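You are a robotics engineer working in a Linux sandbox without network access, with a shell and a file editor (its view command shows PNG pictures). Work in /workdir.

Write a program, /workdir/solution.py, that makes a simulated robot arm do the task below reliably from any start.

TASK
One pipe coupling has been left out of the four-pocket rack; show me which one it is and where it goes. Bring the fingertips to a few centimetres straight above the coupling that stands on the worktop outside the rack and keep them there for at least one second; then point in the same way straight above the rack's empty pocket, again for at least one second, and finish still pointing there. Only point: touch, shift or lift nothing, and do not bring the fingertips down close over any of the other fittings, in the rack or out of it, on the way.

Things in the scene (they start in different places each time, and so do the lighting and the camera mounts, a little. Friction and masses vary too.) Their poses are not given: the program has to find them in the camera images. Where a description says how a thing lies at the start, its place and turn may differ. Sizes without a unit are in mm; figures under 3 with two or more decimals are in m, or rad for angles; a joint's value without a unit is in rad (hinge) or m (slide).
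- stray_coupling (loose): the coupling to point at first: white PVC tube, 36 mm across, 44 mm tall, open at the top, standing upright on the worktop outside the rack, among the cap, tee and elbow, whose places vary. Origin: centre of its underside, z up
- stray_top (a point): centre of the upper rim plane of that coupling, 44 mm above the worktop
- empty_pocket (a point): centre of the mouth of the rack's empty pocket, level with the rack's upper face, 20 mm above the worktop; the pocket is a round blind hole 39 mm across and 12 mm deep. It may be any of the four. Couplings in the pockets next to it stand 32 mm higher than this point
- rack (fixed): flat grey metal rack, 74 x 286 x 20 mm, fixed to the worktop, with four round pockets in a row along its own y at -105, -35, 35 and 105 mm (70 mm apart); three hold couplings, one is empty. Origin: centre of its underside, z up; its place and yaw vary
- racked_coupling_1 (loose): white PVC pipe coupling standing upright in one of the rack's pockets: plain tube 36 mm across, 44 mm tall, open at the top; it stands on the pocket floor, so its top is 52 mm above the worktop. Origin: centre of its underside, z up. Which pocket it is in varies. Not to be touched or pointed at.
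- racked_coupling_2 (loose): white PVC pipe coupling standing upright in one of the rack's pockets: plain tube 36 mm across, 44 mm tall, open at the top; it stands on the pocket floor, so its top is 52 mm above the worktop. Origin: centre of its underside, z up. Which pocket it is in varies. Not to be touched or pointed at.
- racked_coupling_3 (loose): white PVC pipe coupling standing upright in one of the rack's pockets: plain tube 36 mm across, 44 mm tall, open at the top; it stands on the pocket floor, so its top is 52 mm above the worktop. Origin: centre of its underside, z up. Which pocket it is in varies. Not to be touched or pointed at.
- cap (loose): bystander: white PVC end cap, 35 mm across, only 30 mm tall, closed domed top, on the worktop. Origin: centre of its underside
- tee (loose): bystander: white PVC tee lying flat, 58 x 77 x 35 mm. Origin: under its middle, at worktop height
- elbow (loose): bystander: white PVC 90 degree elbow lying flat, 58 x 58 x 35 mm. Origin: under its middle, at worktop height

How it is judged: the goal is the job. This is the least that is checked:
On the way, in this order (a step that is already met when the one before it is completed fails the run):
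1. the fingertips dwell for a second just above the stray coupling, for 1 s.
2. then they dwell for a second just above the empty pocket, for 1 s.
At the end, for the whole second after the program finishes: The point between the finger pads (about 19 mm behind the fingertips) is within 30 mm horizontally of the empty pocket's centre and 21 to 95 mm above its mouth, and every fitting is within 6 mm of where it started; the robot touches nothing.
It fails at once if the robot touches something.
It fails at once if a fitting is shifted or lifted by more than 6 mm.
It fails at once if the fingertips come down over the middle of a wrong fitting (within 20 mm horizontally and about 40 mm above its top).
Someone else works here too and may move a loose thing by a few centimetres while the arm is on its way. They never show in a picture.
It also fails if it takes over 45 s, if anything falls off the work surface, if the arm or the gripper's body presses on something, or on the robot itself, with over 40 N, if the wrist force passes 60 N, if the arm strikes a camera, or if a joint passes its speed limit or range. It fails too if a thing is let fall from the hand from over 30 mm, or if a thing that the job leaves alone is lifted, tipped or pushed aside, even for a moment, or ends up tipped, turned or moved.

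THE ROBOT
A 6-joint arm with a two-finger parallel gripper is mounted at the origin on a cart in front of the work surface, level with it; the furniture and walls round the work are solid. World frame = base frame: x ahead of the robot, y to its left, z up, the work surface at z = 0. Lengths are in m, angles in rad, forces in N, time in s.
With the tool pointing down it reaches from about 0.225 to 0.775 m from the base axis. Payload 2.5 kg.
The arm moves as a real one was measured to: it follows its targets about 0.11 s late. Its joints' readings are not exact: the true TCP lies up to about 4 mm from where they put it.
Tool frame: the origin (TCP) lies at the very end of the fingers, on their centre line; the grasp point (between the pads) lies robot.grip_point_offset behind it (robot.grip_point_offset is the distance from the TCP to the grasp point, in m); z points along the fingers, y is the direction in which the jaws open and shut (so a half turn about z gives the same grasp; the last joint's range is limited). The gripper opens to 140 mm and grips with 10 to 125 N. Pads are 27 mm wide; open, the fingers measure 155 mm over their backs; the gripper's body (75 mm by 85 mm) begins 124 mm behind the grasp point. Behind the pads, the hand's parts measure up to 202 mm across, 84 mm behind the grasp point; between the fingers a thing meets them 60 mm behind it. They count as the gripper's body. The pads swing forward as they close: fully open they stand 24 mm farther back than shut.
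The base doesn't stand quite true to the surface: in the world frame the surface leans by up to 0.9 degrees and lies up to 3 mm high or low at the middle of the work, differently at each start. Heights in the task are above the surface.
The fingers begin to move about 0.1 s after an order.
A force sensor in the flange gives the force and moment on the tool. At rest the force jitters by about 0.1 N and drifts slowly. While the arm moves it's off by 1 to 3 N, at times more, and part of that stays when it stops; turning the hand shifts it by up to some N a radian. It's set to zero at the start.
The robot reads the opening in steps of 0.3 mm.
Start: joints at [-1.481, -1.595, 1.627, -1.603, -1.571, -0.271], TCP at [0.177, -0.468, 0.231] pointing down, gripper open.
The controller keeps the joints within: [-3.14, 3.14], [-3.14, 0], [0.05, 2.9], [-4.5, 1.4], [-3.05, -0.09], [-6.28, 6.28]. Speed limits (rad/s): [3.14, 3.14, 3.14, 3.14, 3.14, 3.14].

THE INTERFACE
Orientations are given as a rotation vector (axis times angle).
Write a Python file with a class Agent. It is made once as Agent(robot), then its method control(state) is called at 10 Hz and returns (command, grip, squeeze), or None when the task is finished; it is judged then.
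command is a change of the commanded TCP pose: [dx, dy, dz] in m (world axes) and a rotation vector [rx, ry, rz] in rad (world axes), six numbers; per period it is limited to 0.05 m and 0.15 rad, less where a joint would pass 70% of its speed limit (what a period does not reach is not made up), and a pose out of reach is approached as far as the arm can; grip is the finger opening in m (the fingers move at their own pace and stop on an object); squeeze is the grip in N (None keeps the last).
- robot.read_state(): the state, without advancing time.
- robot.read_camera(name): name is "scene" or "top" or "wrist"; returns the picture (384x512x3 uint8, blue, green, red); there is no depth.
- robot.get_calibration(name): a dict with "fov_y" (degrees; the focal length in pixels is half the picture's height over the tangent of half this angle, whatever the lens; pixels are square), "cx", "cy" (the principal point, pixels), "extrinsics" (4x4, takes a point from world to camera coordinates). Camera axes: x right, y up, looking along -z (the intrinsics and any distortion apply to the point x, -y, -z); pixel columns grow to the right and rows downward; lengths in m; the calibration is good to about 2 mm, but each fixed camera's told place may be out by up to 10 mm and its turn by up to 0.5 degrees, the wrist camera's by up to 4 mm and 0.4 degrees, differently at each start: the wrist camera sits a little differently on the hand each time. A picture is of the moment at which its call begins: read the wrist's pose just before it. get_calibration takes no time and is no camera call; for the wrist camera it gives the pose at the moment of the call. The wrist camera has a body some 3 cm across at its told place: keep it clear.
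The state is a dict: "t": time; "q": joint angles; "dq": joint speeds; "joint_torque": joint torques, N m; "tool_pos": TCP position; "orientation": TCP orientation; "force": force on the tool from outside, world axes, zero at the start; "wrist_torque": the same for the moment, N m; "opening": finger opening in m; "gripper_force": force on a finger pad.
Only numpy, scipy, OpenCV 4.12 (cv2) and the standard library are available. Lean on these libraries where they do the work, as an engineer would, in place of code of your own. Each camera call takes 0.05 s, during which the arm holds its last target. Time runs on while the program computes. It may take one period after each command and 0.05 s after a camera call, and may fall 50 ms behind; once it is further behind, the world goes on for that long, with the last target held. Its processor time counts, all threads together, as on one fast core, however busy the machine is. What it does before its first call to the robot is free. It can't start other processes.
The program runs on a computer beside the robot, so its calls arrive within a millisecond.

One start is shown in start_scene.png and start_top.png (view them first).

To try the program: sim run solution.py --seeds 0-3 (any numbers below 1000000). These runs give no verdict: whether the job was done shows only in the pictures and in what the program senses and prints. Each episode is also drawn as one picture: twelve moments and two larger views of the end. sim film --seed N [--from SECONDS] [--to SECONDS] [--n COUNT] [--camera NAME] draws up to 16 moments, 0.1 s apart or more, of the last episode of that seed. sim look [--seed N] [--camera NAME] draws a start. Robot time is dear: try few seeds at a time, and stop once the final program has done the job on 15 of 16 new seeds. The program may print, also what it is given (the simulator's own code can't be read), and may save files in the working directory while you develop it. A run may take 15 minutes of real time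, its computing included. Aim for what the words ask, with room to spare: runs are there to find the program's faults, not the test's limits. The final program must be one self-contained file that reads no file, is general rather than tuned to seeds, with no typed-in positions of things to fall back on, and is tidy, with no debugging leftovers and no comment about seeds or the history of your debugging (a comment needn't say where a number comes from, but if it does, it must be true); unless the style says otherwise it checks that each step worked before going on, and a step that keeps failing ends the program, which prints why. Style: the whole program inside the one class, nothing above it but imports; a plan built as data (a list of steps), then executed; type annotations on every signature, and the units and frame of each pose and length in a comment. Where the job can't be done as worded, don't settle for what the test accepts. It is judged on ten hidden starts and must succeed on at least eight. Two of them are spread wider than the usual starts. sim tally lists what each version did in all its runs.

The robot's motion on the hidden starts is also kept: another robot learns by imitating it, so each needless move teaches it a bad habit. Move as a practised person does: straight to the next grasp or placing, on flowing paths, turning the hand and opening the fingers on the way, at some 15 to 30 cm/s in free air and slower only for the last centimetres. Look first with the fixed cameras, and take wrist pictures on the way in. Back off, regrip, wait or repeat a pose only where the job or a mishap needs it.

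View /workdir/start_scene.png

View /workdir/start_top.png

```bash
cd /workdir; ls -la; sim --help; sim run --help; sim look --help; sim film --help; python3 -c "import cv2,scipy;print(cv2.__version__,scipy.__version__)"; nproc
```

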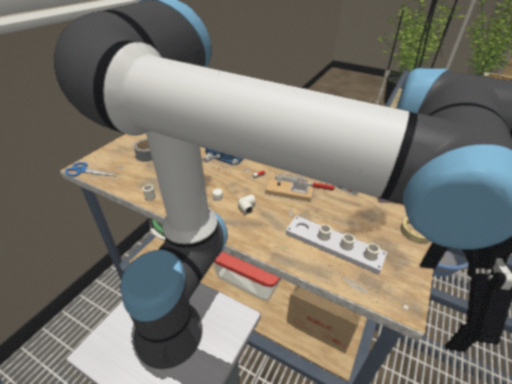

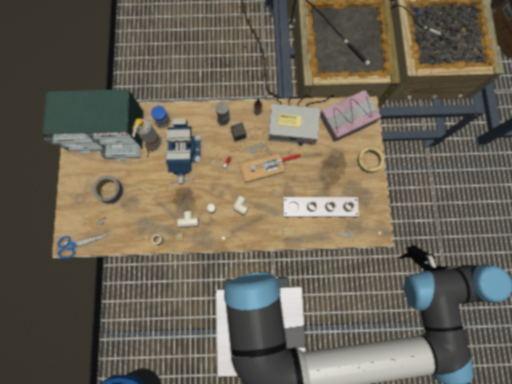

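```text
total 560
drwxr-xr-x  3 agent agent   4096 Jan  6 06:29 .
drwxr-xr-x 23 root  root    4096 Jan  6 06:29 ..
drwxr-xr-x  2 agent agent   4096 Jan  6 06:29 pics
-rw-r--r--  1 agent agent 284431 Jan  1  1970 start_scene.png
-rw-r--r--  1 agent agent 270952 Jan  1  1970 start_top.png
usage: sim [-h] {run,look,film,tally} ...

positional arguments:
  {run,look,film,tally}

options:
  -h, --help            show this help message and exit
usage: sim run [-h] [--seeds SEEDS] [--film] program

positional arguments:
  program

options:
  -h, --help     show this help message and exit
  --seeds SEEDS
  --film
usage: sim look [-h] [--seed SEED] [--camera CAMERA]

options:
  -h, --help       show this help message and exit
  --seed SEED
  --camera CAMERA
usage: sim film [-h] [--seed SEED] [--from START] [--to STOP] [--n N]
                [--camera CAMERA]

options:
  -h, --help       show this help message and exit
  --seed SEED
  --from START
  --to STOP
  --n N
  --camera CAMERA
4.12.0 1.16.1
4
```

```bash
cd /workdir; for s in 0 1 2 3 4 5; do sim look --seed $s --camera top; done; sim look --seed 0 --camera wrist; ls pics; sim tally
cat > probe.py <<'E'
import numpy as np, cv2, pickle, time, os
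class Agent:
    def __init__(s, r):
        s.r=r
    def control(s, st):
        d={'st':st}
        print(st, s.r.grip_point_offset, [a for a in dir(s.r) if not a.startswith('_')])
        for c in ('top','scene','wrist'):
            d[c]=s.r.read_camera(c); d[c+'_cal']=s.r.get_calibration(c); print(c,d[c+'_cal'], np.linalg.inv(d[c+'_cal']['extrinsics']))
        os.makedirs('data',exist_ok=True)
        pickle.dump(d,open('data/start_%d.pkl'%len(os.listdir('data')),'wb'))
        return None
E
sim run probe.py --seeds 0
```

```text
picture: /workdir/pics/look_1.png
picture: /workdir/pics/look_2.png
picture: /workdir/pics/look_3.png
picture: /workdir/pics/look_4.png
picture: /workdir/pics/look_5.png
picture: /workdir/pics/look_6.png
picture: /workdir/pics/look_7.png
look_1.png
look_2.png
look_3.png
look_4.png
look_5.png
look_6.png
look_7.png
no runs yet
seed 0: ran (1.45 s)
  peaks (forces smoothed over 0.04 s; joint_speed as a share of its limit): {'wrist_N': 0.02, 'joint_speed': 0.0}
  printed:
    {'t': 0.0, 'q': array([-1.481304, -1.5945  ,  1.6272  , -1.6035  , -1.5708  , -0.271308]), 'dq': array([ 4.73899804e-05, -3.97482233e-05, -9.50800704e-04,  4.26304235e-04,
           -2.94297838e-04, -2.59466328e-04]), 'joint_torque': array([-1.35542200e-01, -2.19835782e+01, -2.37461688e+01, -2.67387661e+00,
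           -2.21418008e-03,  2.63923404e-03]), 'tool_pos': array([ 0.1765151 , -0.467815  ,  0.23119886]), 'orientation': array([ 2.58396587e+00, -1.78681065e+00, -7.40768167e-07]), 'force': array([0., 0., 0.]), 'wrist_torque': array([-4.73592192e-05, -6.66359344e-04,  4.03087697e-04]), 'gripper_force': 0.0, 'opening': 0.140007} 0.0188 ['IKError', 'get_calibration', 'grip_point_offset', 'read_camera', 'read_state']
    top {'fov_y': 56.874369457231275, 'cx': 252.28150849462514, 'cy': 195.5017505357569, 'extrinsics': array([[-0.00707616, -0.99994647, -0.00754947,  0.04207952],
           [ 0.97734161, -0.00851297,  0.21149683, -0.51833062],
           [-0.21154977, -0.00588183,  0.97734953, -1.26599473],
           [ 0.        ,  0.        ,  0.        ,  1.        ]])} [[-0.00707616  0.97734161 -0.21154977  0.23906294]
     [-0.99994647 -0.00851297 -0.00588183  0.03021838]
     [-0.00754947  0.21149683  0.97734953  1.34726231]
     [ 0.          0.          0.          1.        ]]
    scene {'fov_y': 62.58300383440366, 'cx': 257.33118690126, 'cy': 191.4506978255038, 'extrinsics': array([[ 0.43420396, -0.90005452, -0.03699713, -0.20443463],
           [ 0.57918891,  0.24748475,  0.77671842, -0.33045924],
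           [-0.6899327 , -0.35868254,  0.62876046, -0.69717683],
           [ 0.        ,  0.        ,  0.        ,  1.        ]])} [[ 0.43420396  0.57918891 -0.6899327  -0.20084043]
     [-0.90005452  0.24748475 -0.35868254 -0.35228385]
     [-0.03699713  0.77671842  0.62876046  0.68746751]
     [ 0.          0.          0.          1.        ]]
    wrist {'fov_y': 65.8444810511667, 'cx': 255.40658621840237, 'cy': 189.72596989766438, 'extrinsics': array([[-0.93527291, -0.35392421, -0.00149442,  0.02184949],
           [ 0.34298653, -0.90531131, -0.25054275, -0.45140427],
           [ 0.08732023, -0.23483841,  0.96810438, -0.58500847],
           [ 0.        ,  0.        ,  0.        ,  1.        ]])} [[-0.93527291  0.34298653  0.08732023  0.2263439 ]
     [-0.35392421 -0.90531131 -0.23483841 -0.53831079]
     [-0.00149442 -0.25054275  0.96810438  0.45328585]
     [ 0.          0.          0.          1.        ]]
1 run
```

```bash
cd /workdir; python3 -c "
import cv2,numpy as np
ims=[cv2.imread(f'pics/look_{i}.png') for i in range(1,8)]
print([i.shape for i in ims])
cv2.imwrite('m.png',np.vstack([np.hstack(ims[0:3]),np.hstack(ims[3:6])]))
"
```

View /workdir/m.png

View /workdir/pics/look_7.png

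```text
[(384, 512, 3), (384, 512, 3), (384, 512, 3), (384, 512, 3), (384, 512, 3), (384, 512, 3), (384, 512, 3)]
```

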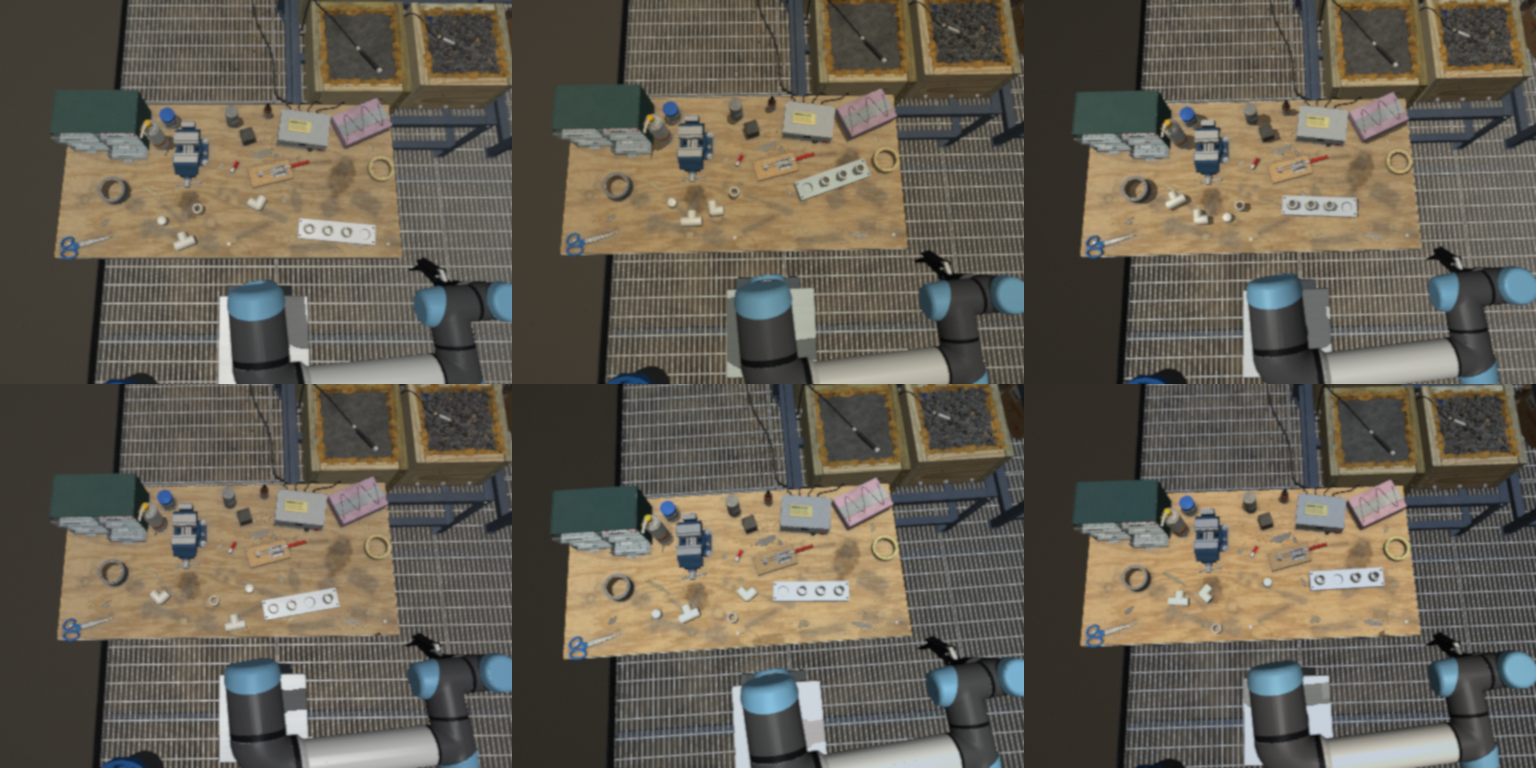

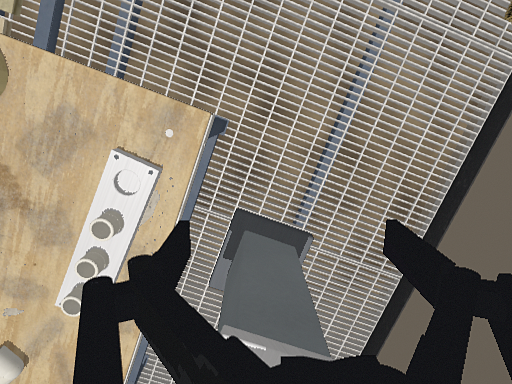

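```bash
cd /workdir; mkdir -p looks; time for s in $(seq 0 39); do p=$(sim look --seed $s --camera top | awk '{print $2}'); cp $p looks/top_$s.png; done; python3 -c "
import cv2,numpy as np
ims=[cv2.resize(cv2.imread(f'looks/top_{i}.png')[140:265,120:410],None,fx=2.2,fy=2.2,interpolation=cv2.INTER_CUBIC) for i in range(6,24)]
cv2.imwrite('m.png',np.vstack([np.hstack(ims[i:i+3]) for i in range(0,18,3)]))
import pickle
d=pickle.load(open('data/start_0.pkl','rb'))
cv2.imwrite('m2.png',cv2.resize(d['top'][140:265,120:410],None,fx=5,fy=5,interpolation=cv2.INTER_CUBIC))
print(np.abs(d['top'].astype(int)-cv2.imread('looks/top_0.png')).mean())
"
```

View /workdir/m.png

View /workdir/m2.png

```text
0.0

real	1m29.164s
user	0m1.215s
sys	0m0.368s
```

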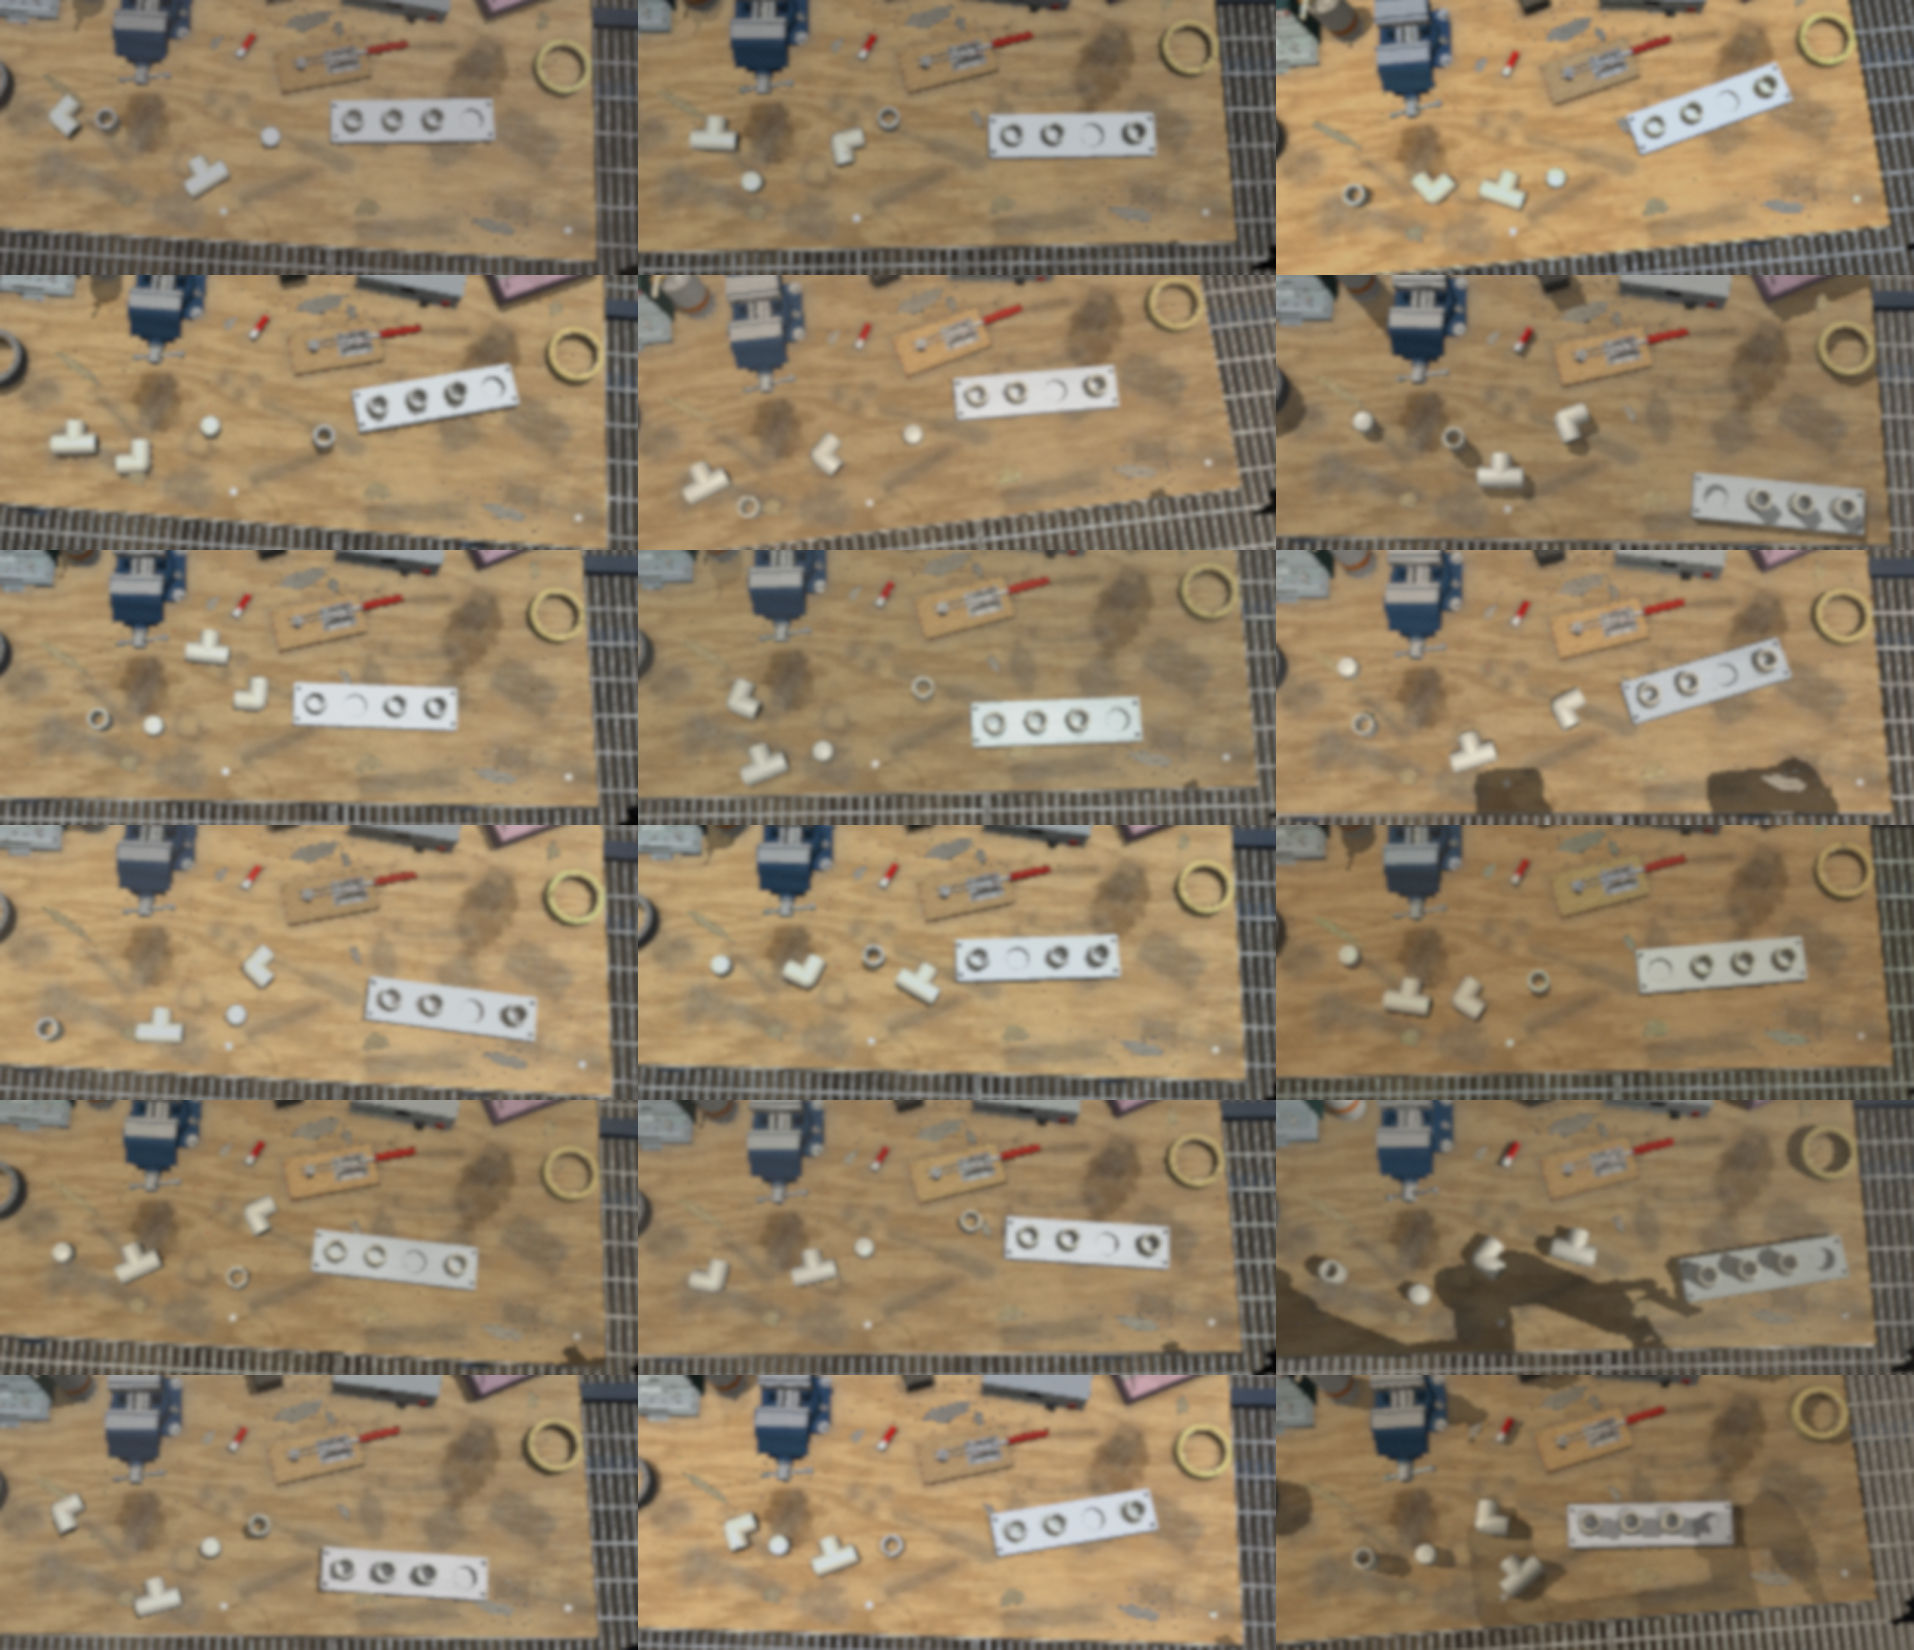

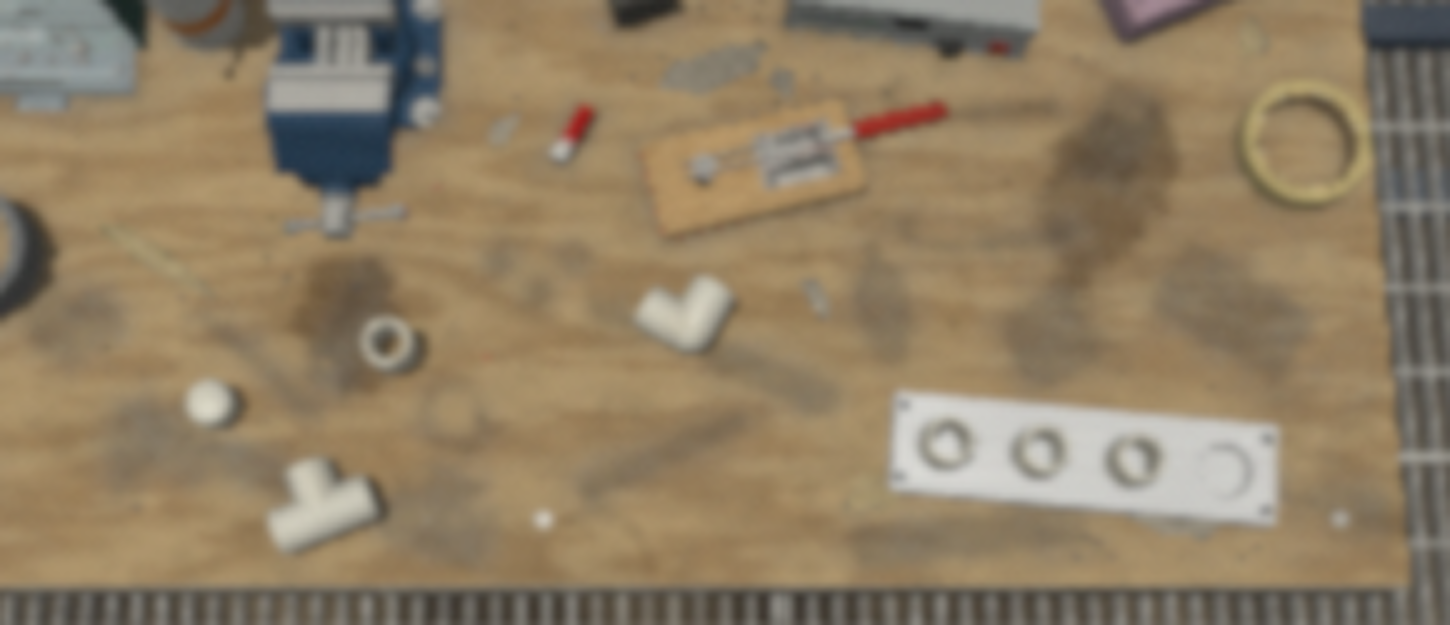

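```bash
cd /workdir; python3 -c "
import cv2,numpy as np
def f(i):
    im=cv2.imread(f'looks/top_{i}.png')[140:265,120:410].astype(np.float32)+4
    c=np.log(im[...,0]/im[...,2]); m=np.median(c)
    print(i,round(m,2),round(np.percentile(c,97),2),end=' | ')
    return cv2.resize(np.clip((c-m)/0.6*220+35,0,255).astype(np.uint8),None,fx=2.2,fy=2.2,interpolation=cv2.INTER_CUBIC)
ims=[f(i) for i in range(6,24)]
cv2.imwrite('m.png',np.vstack([np.hstack(ims[i:i+3]) for i in range(0,18,3)]))
ims=[cv2.resize(cv2.imread(f'looks/top_{i}.png')[140:265,120:410],None,fx=2.2,fy=2.2,interpolation=cv2.INTER_CUBIC) for i in range(25,40)]
cv2.imwrite('m2.png',np.vstack([np.hstack(ims[i:i+3]) for i in range(0,15,3)]))
"
```

View /workdir/m.png

View /workdir/m2.png

```text
6 -0.39 0.03 | 7 -0.42 0.05 | 8 -0.52 0.1 | 9 -0.44 0.05 | 10 -0.44 -0.0 | 11 -0.43 0.05 | 12 -0.41 0.07 | 13 -0.39 0.04 | 14 -0.45 0.03 | 15 -0.43 0.03 | 16 -0.43 0.06 | 17 -0.52 -0.04 | 18 -0.45 0.01 | 19 -0.43 0.03 | 20 -0.41 0.02 | 21 -0.4 0.06 | 22 -0.46 0.08 | 23 -0.48 -0.04 |
```

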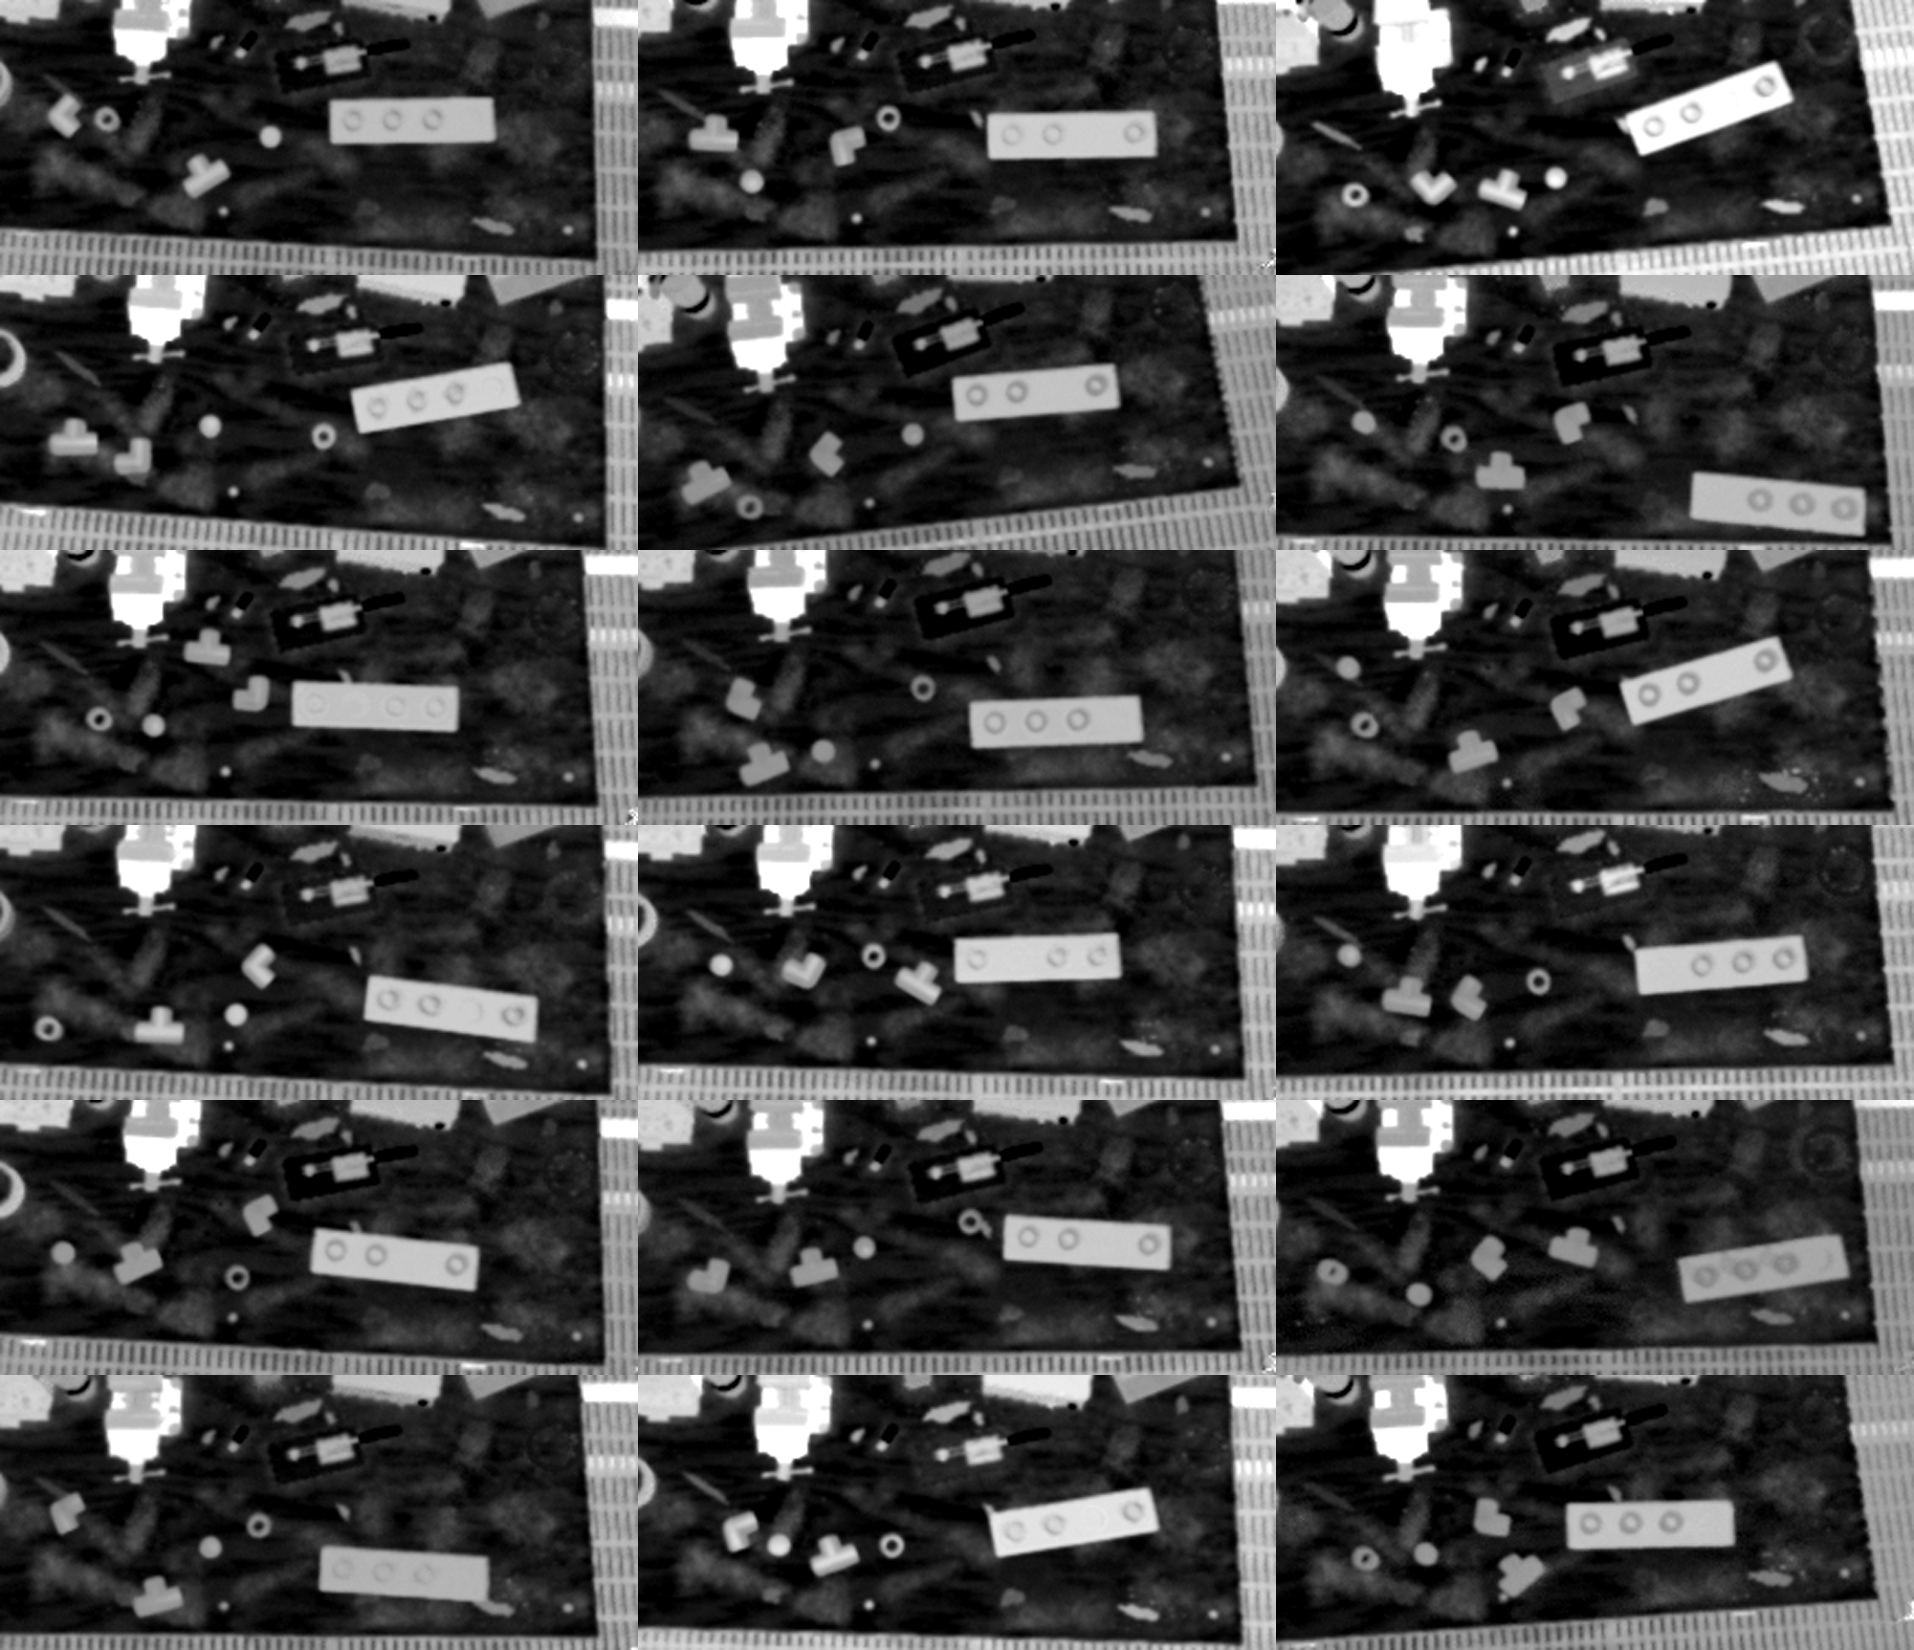

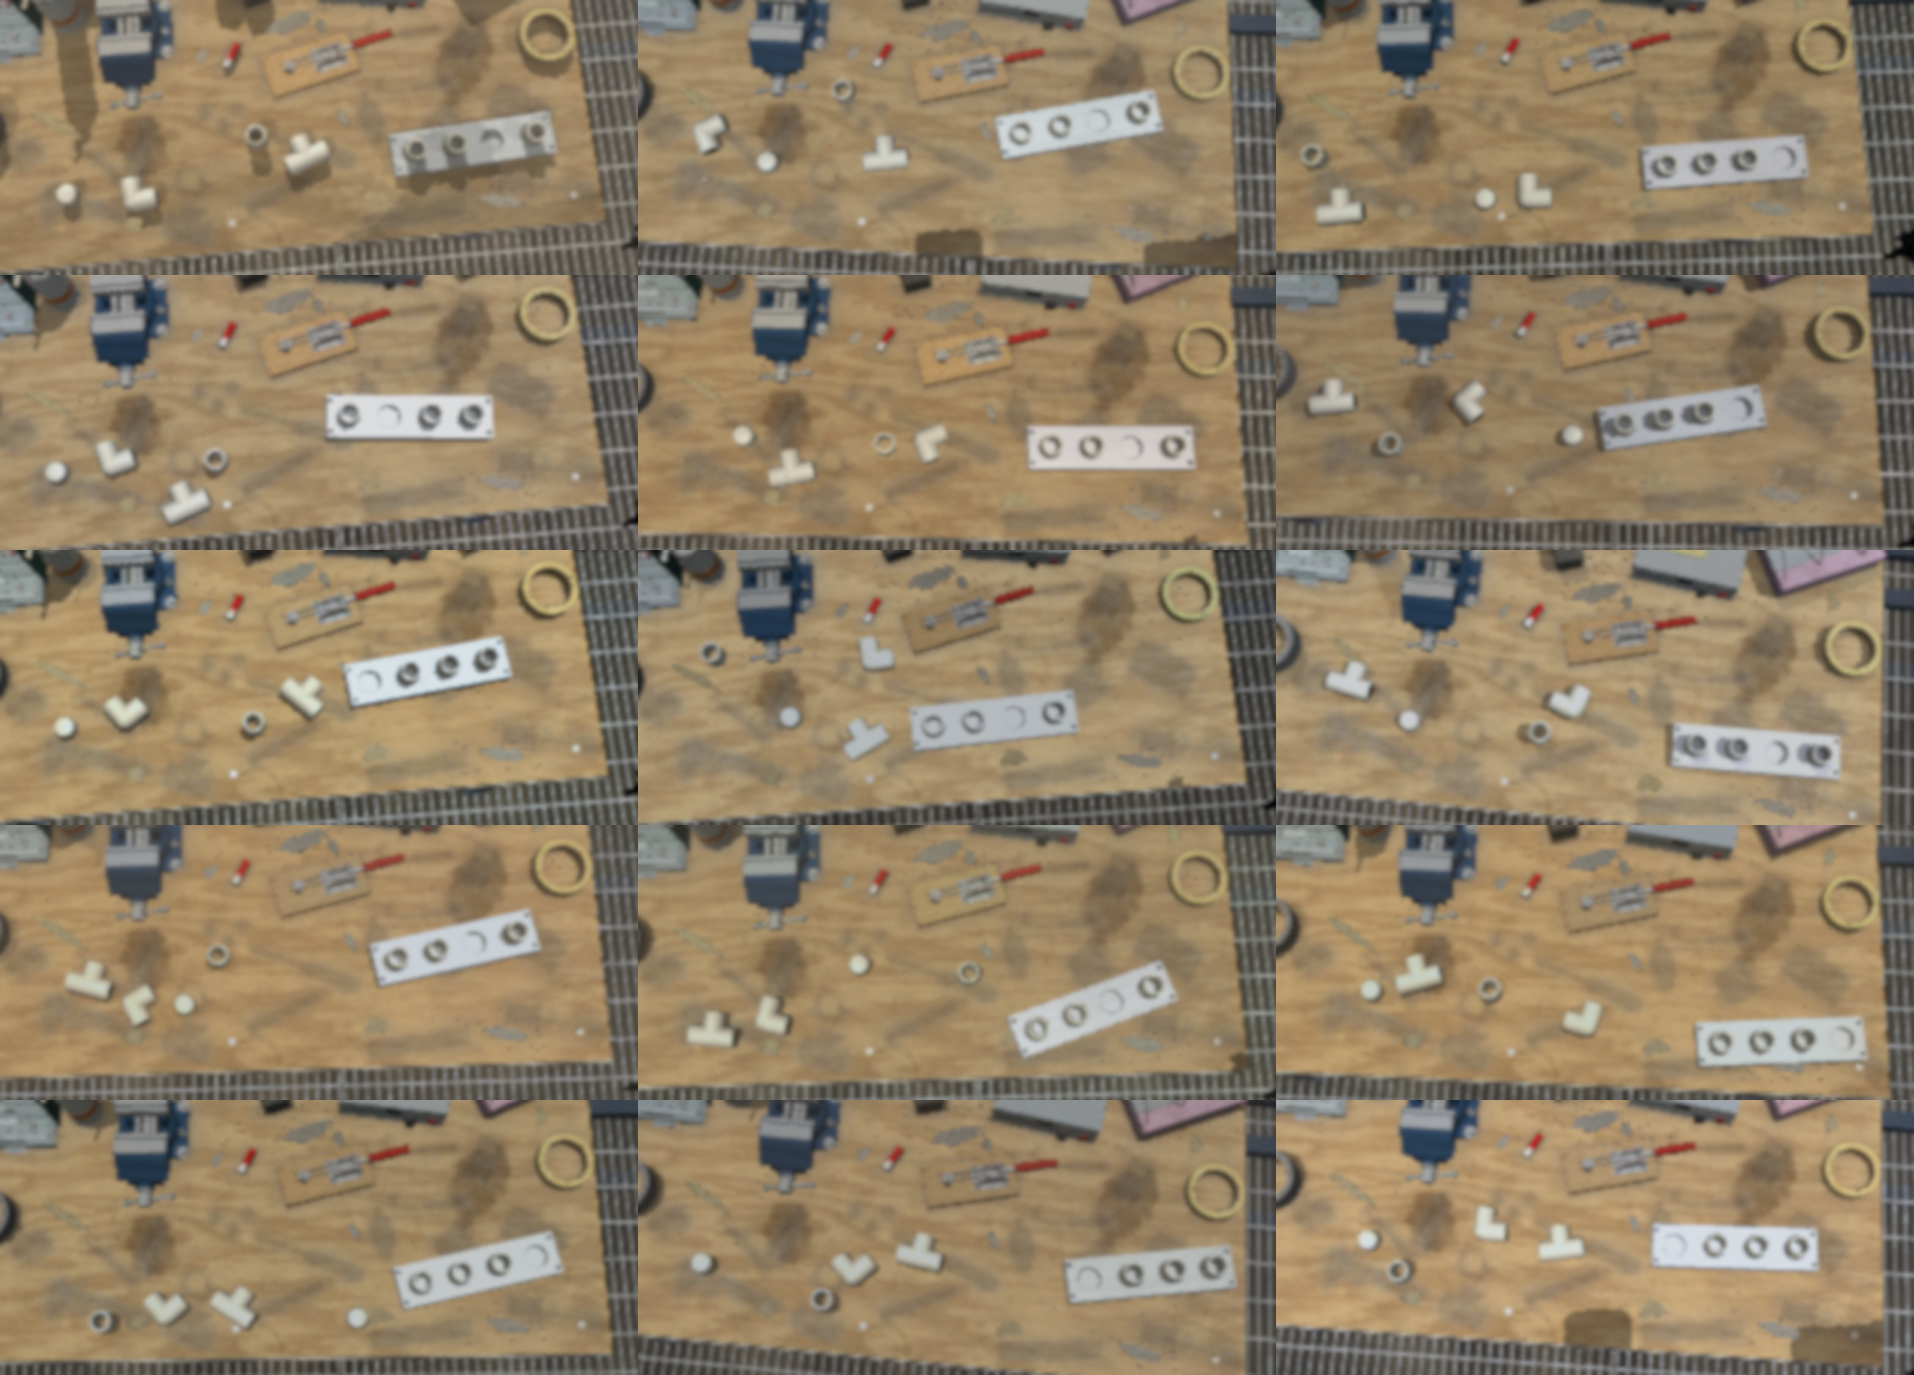

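```bash
cd /workdir; cat > dev_top.py <<'E'
import cv2,numpy as np,pickle,time
from scipy import optimize, ndimage
cal=pickle.load(open('data/start_0.pkl','rb'))['top_cal']
def H(cal,z,x0,y0,res):
    f=192/np.tan(np.radians(cal['fov_y'])/2)
    K=np.array([[f,0,cal['cx']],[0,f,cal['cy']],[0,0,1]])@np.diag([1,-1,-1])
    G=np.array([[0,res,x0],[res,0,y0],[0,0,z],[0,0,1]])
    return K@cal['extrinsics'][:3]@G
def plan(im,z,res=0.003):
    return cv2.warpPerspective(im,H(cal,z,0.15,-0.7,res),(int(1.4/res),int(0.65/res)),flags=cv2.INTER_LINEAR|cv2.WARP_INVERSE_MAP)
def ring(a,r,n=12):
    return np.stack([cv2.warpAffine(a,np.array([[1,0,r*np.cos(t)],[0,1,r*np.sin(t)]]),a.shape[::-1],flags=cv2.INTER_LINEAR|cv2.WARP_INVERSE_MAP) for t in np.arange(n)*2*np.pi/n])
out=[]
for i in range(40):
    im=cv2.imread(f'looks/top_{i}.png'); f=im.astype(np.float32)+4
    c=np.log(f[...,0]/f[...,2]); res=.003
    t=time.time()
    p=plan(c,0.03)
    rg=np.sort(ring(p,.014/res),0)[:4].mean(0); o=np.sort(ring(p,.027/res),0)[6:10].mean(0)
    s=np.minimum(rg-p,rg-o)
    ss=s.copy(); pk=[]
    for k in range(2):
        _,m,_,l=cv2.minMaxLoc(ss); pk.append((round(m,3),round(.15+l[1]*res,3),round(-.7+l[0]*res,3))); cv2.circle(ss,l,8,-1,-1)
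    print(i,pk,round(time.time()-t,3))
E
python3 dev_top.py
```

```text
0 [(0.202, 0.474, 0.242), (0.03, 0.264, -0.583)] 0.022
1 [(0.193, 0.54, 0.155), (0.035, 0.291, -0.562)] 0.02
2 [(0.222, 0.486, 0.176), (0.048, 0.3, -0.562)] 0.021
3 [(0.175, 0.444, 0.182), (0.019, 0.36, 0.233)] 0.02
4 [(0.303, 0.381, 0.158), (0.04, 0.612, -0.031)] 0.02
5 [(0.287, 0.342, 0.26), (0.065, 0.621, -0.04)] 0.019
6 [(0.23, 0.534, 0.359), (0.019, 0.636, -0.052)] 0.019
7 [(0.277, 0.534, 0.11), (0.02, 0.645, -0.028)] 0.018
8 [(0.305, 0.402, 0.401), (0.089, 0.624, -0.028)] 0.022
9 [(0.278, 0.456, -0.016), (0.024, 0.228, -0.55)] 0.018
10 [(0.17, 0.339, 0.341), (0.014, 0.333, 0.239)] 0.024
11 [(0.212, 0.453, 0.233), (0.026, 0.249, -0.58)] 0.023
12 [(0.211, 0.447, 0.368), (0.024, 0.624, -0.043)] 0.02
13 [(0.195, 0.498, 0.05), (0.016, 0.738, 0.677)] 0.022
14 [(0.208, 0.438, 0.386), (0.066, 0.261, -0.577)] 0.022
15 [(0.258, 0.387, 0.452), (0.035, 0.621, -0.061)] 0.02
16 [(0.306, 0.51, 0.134), (0.051, 0.267, -0.55)] 0.019
17 [(0.287, 0.465, 0.089), (0.074, 0.642, -0.049)] 0.019
18 [(0.216, 0.432, 0.131), (0.064, 0.246, -0.565)] 0.018
19 [(0.236, 0.525, -0.031), (0.043, 0.282, -0.55)] 0.018
20 [(0.124, 0.441, 0.44), (0.014, 0.633, -0.037)] 0.018
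21 [(0.234, 0.477, 0.095), (0.072, 0.246, -0.532)] 0.017
22 [(0.344, 0.441, 0.104), (0.046, 0.606, -0.052)] 0.019
23 [(0.184, 0.42, 0.383), (0.027, 0.324, -0.559)] 0.019
24 [(0.226, 0.465, -0.052), (0.016, 0.189, 0.584)] 0.019
25 [(0.174, 0.501, 0.101), (0.011, 0.348, 0.239)] 0.019
26 [(0.211, 0.585, 0.191), (0.016, 0.621, -0.052)] 0.022
27 [(0.203, 0.471, 0.476), (0.025, 0.315, -0.538)] 0.021
28 [(0.262, 0.417, 0.17), (0.022, 0.636, -0.025)] 0.023
29 [(0.196, 0.444, 0.116), (0.039, 0.243, -0.559)] 0.022
30 [(0.189, 0.447, 0.341), (0.062, 0.282, -0.562)] 0.019
31 [(0.337, 0.438, 0.104), (0.052, 0.636, -0.034)] 0.02
32 [(0.256, 0.561, 0.416), (0.062, 0.303, -0.58)] 0.022
33 [(0.255, 0.42, 0.089), (0.065, 0.168, 0.014)] 0.025
34 [(0.286, 0.513, 0.167), (0.039, 0.642, -0.043)] 0.03
35 [(0.175, 0.48, -0.028), (0.032, 0.627, -0.043)] 0.027
36 [(0.295, 0.453, 0.173), (0.053, 0.609, -0.064)] 0.025
37 [(0.261, 0.357, 0.359), (0.035, 0.258, -0.58)] 0.03
38 [(0.258, 0.393, 0.221), (0.033, 0.603, -0.061)] 0.03
39 [(0.252, 0.441, 0.326), (0.042, 0.633, -0.067)] 0.028
```

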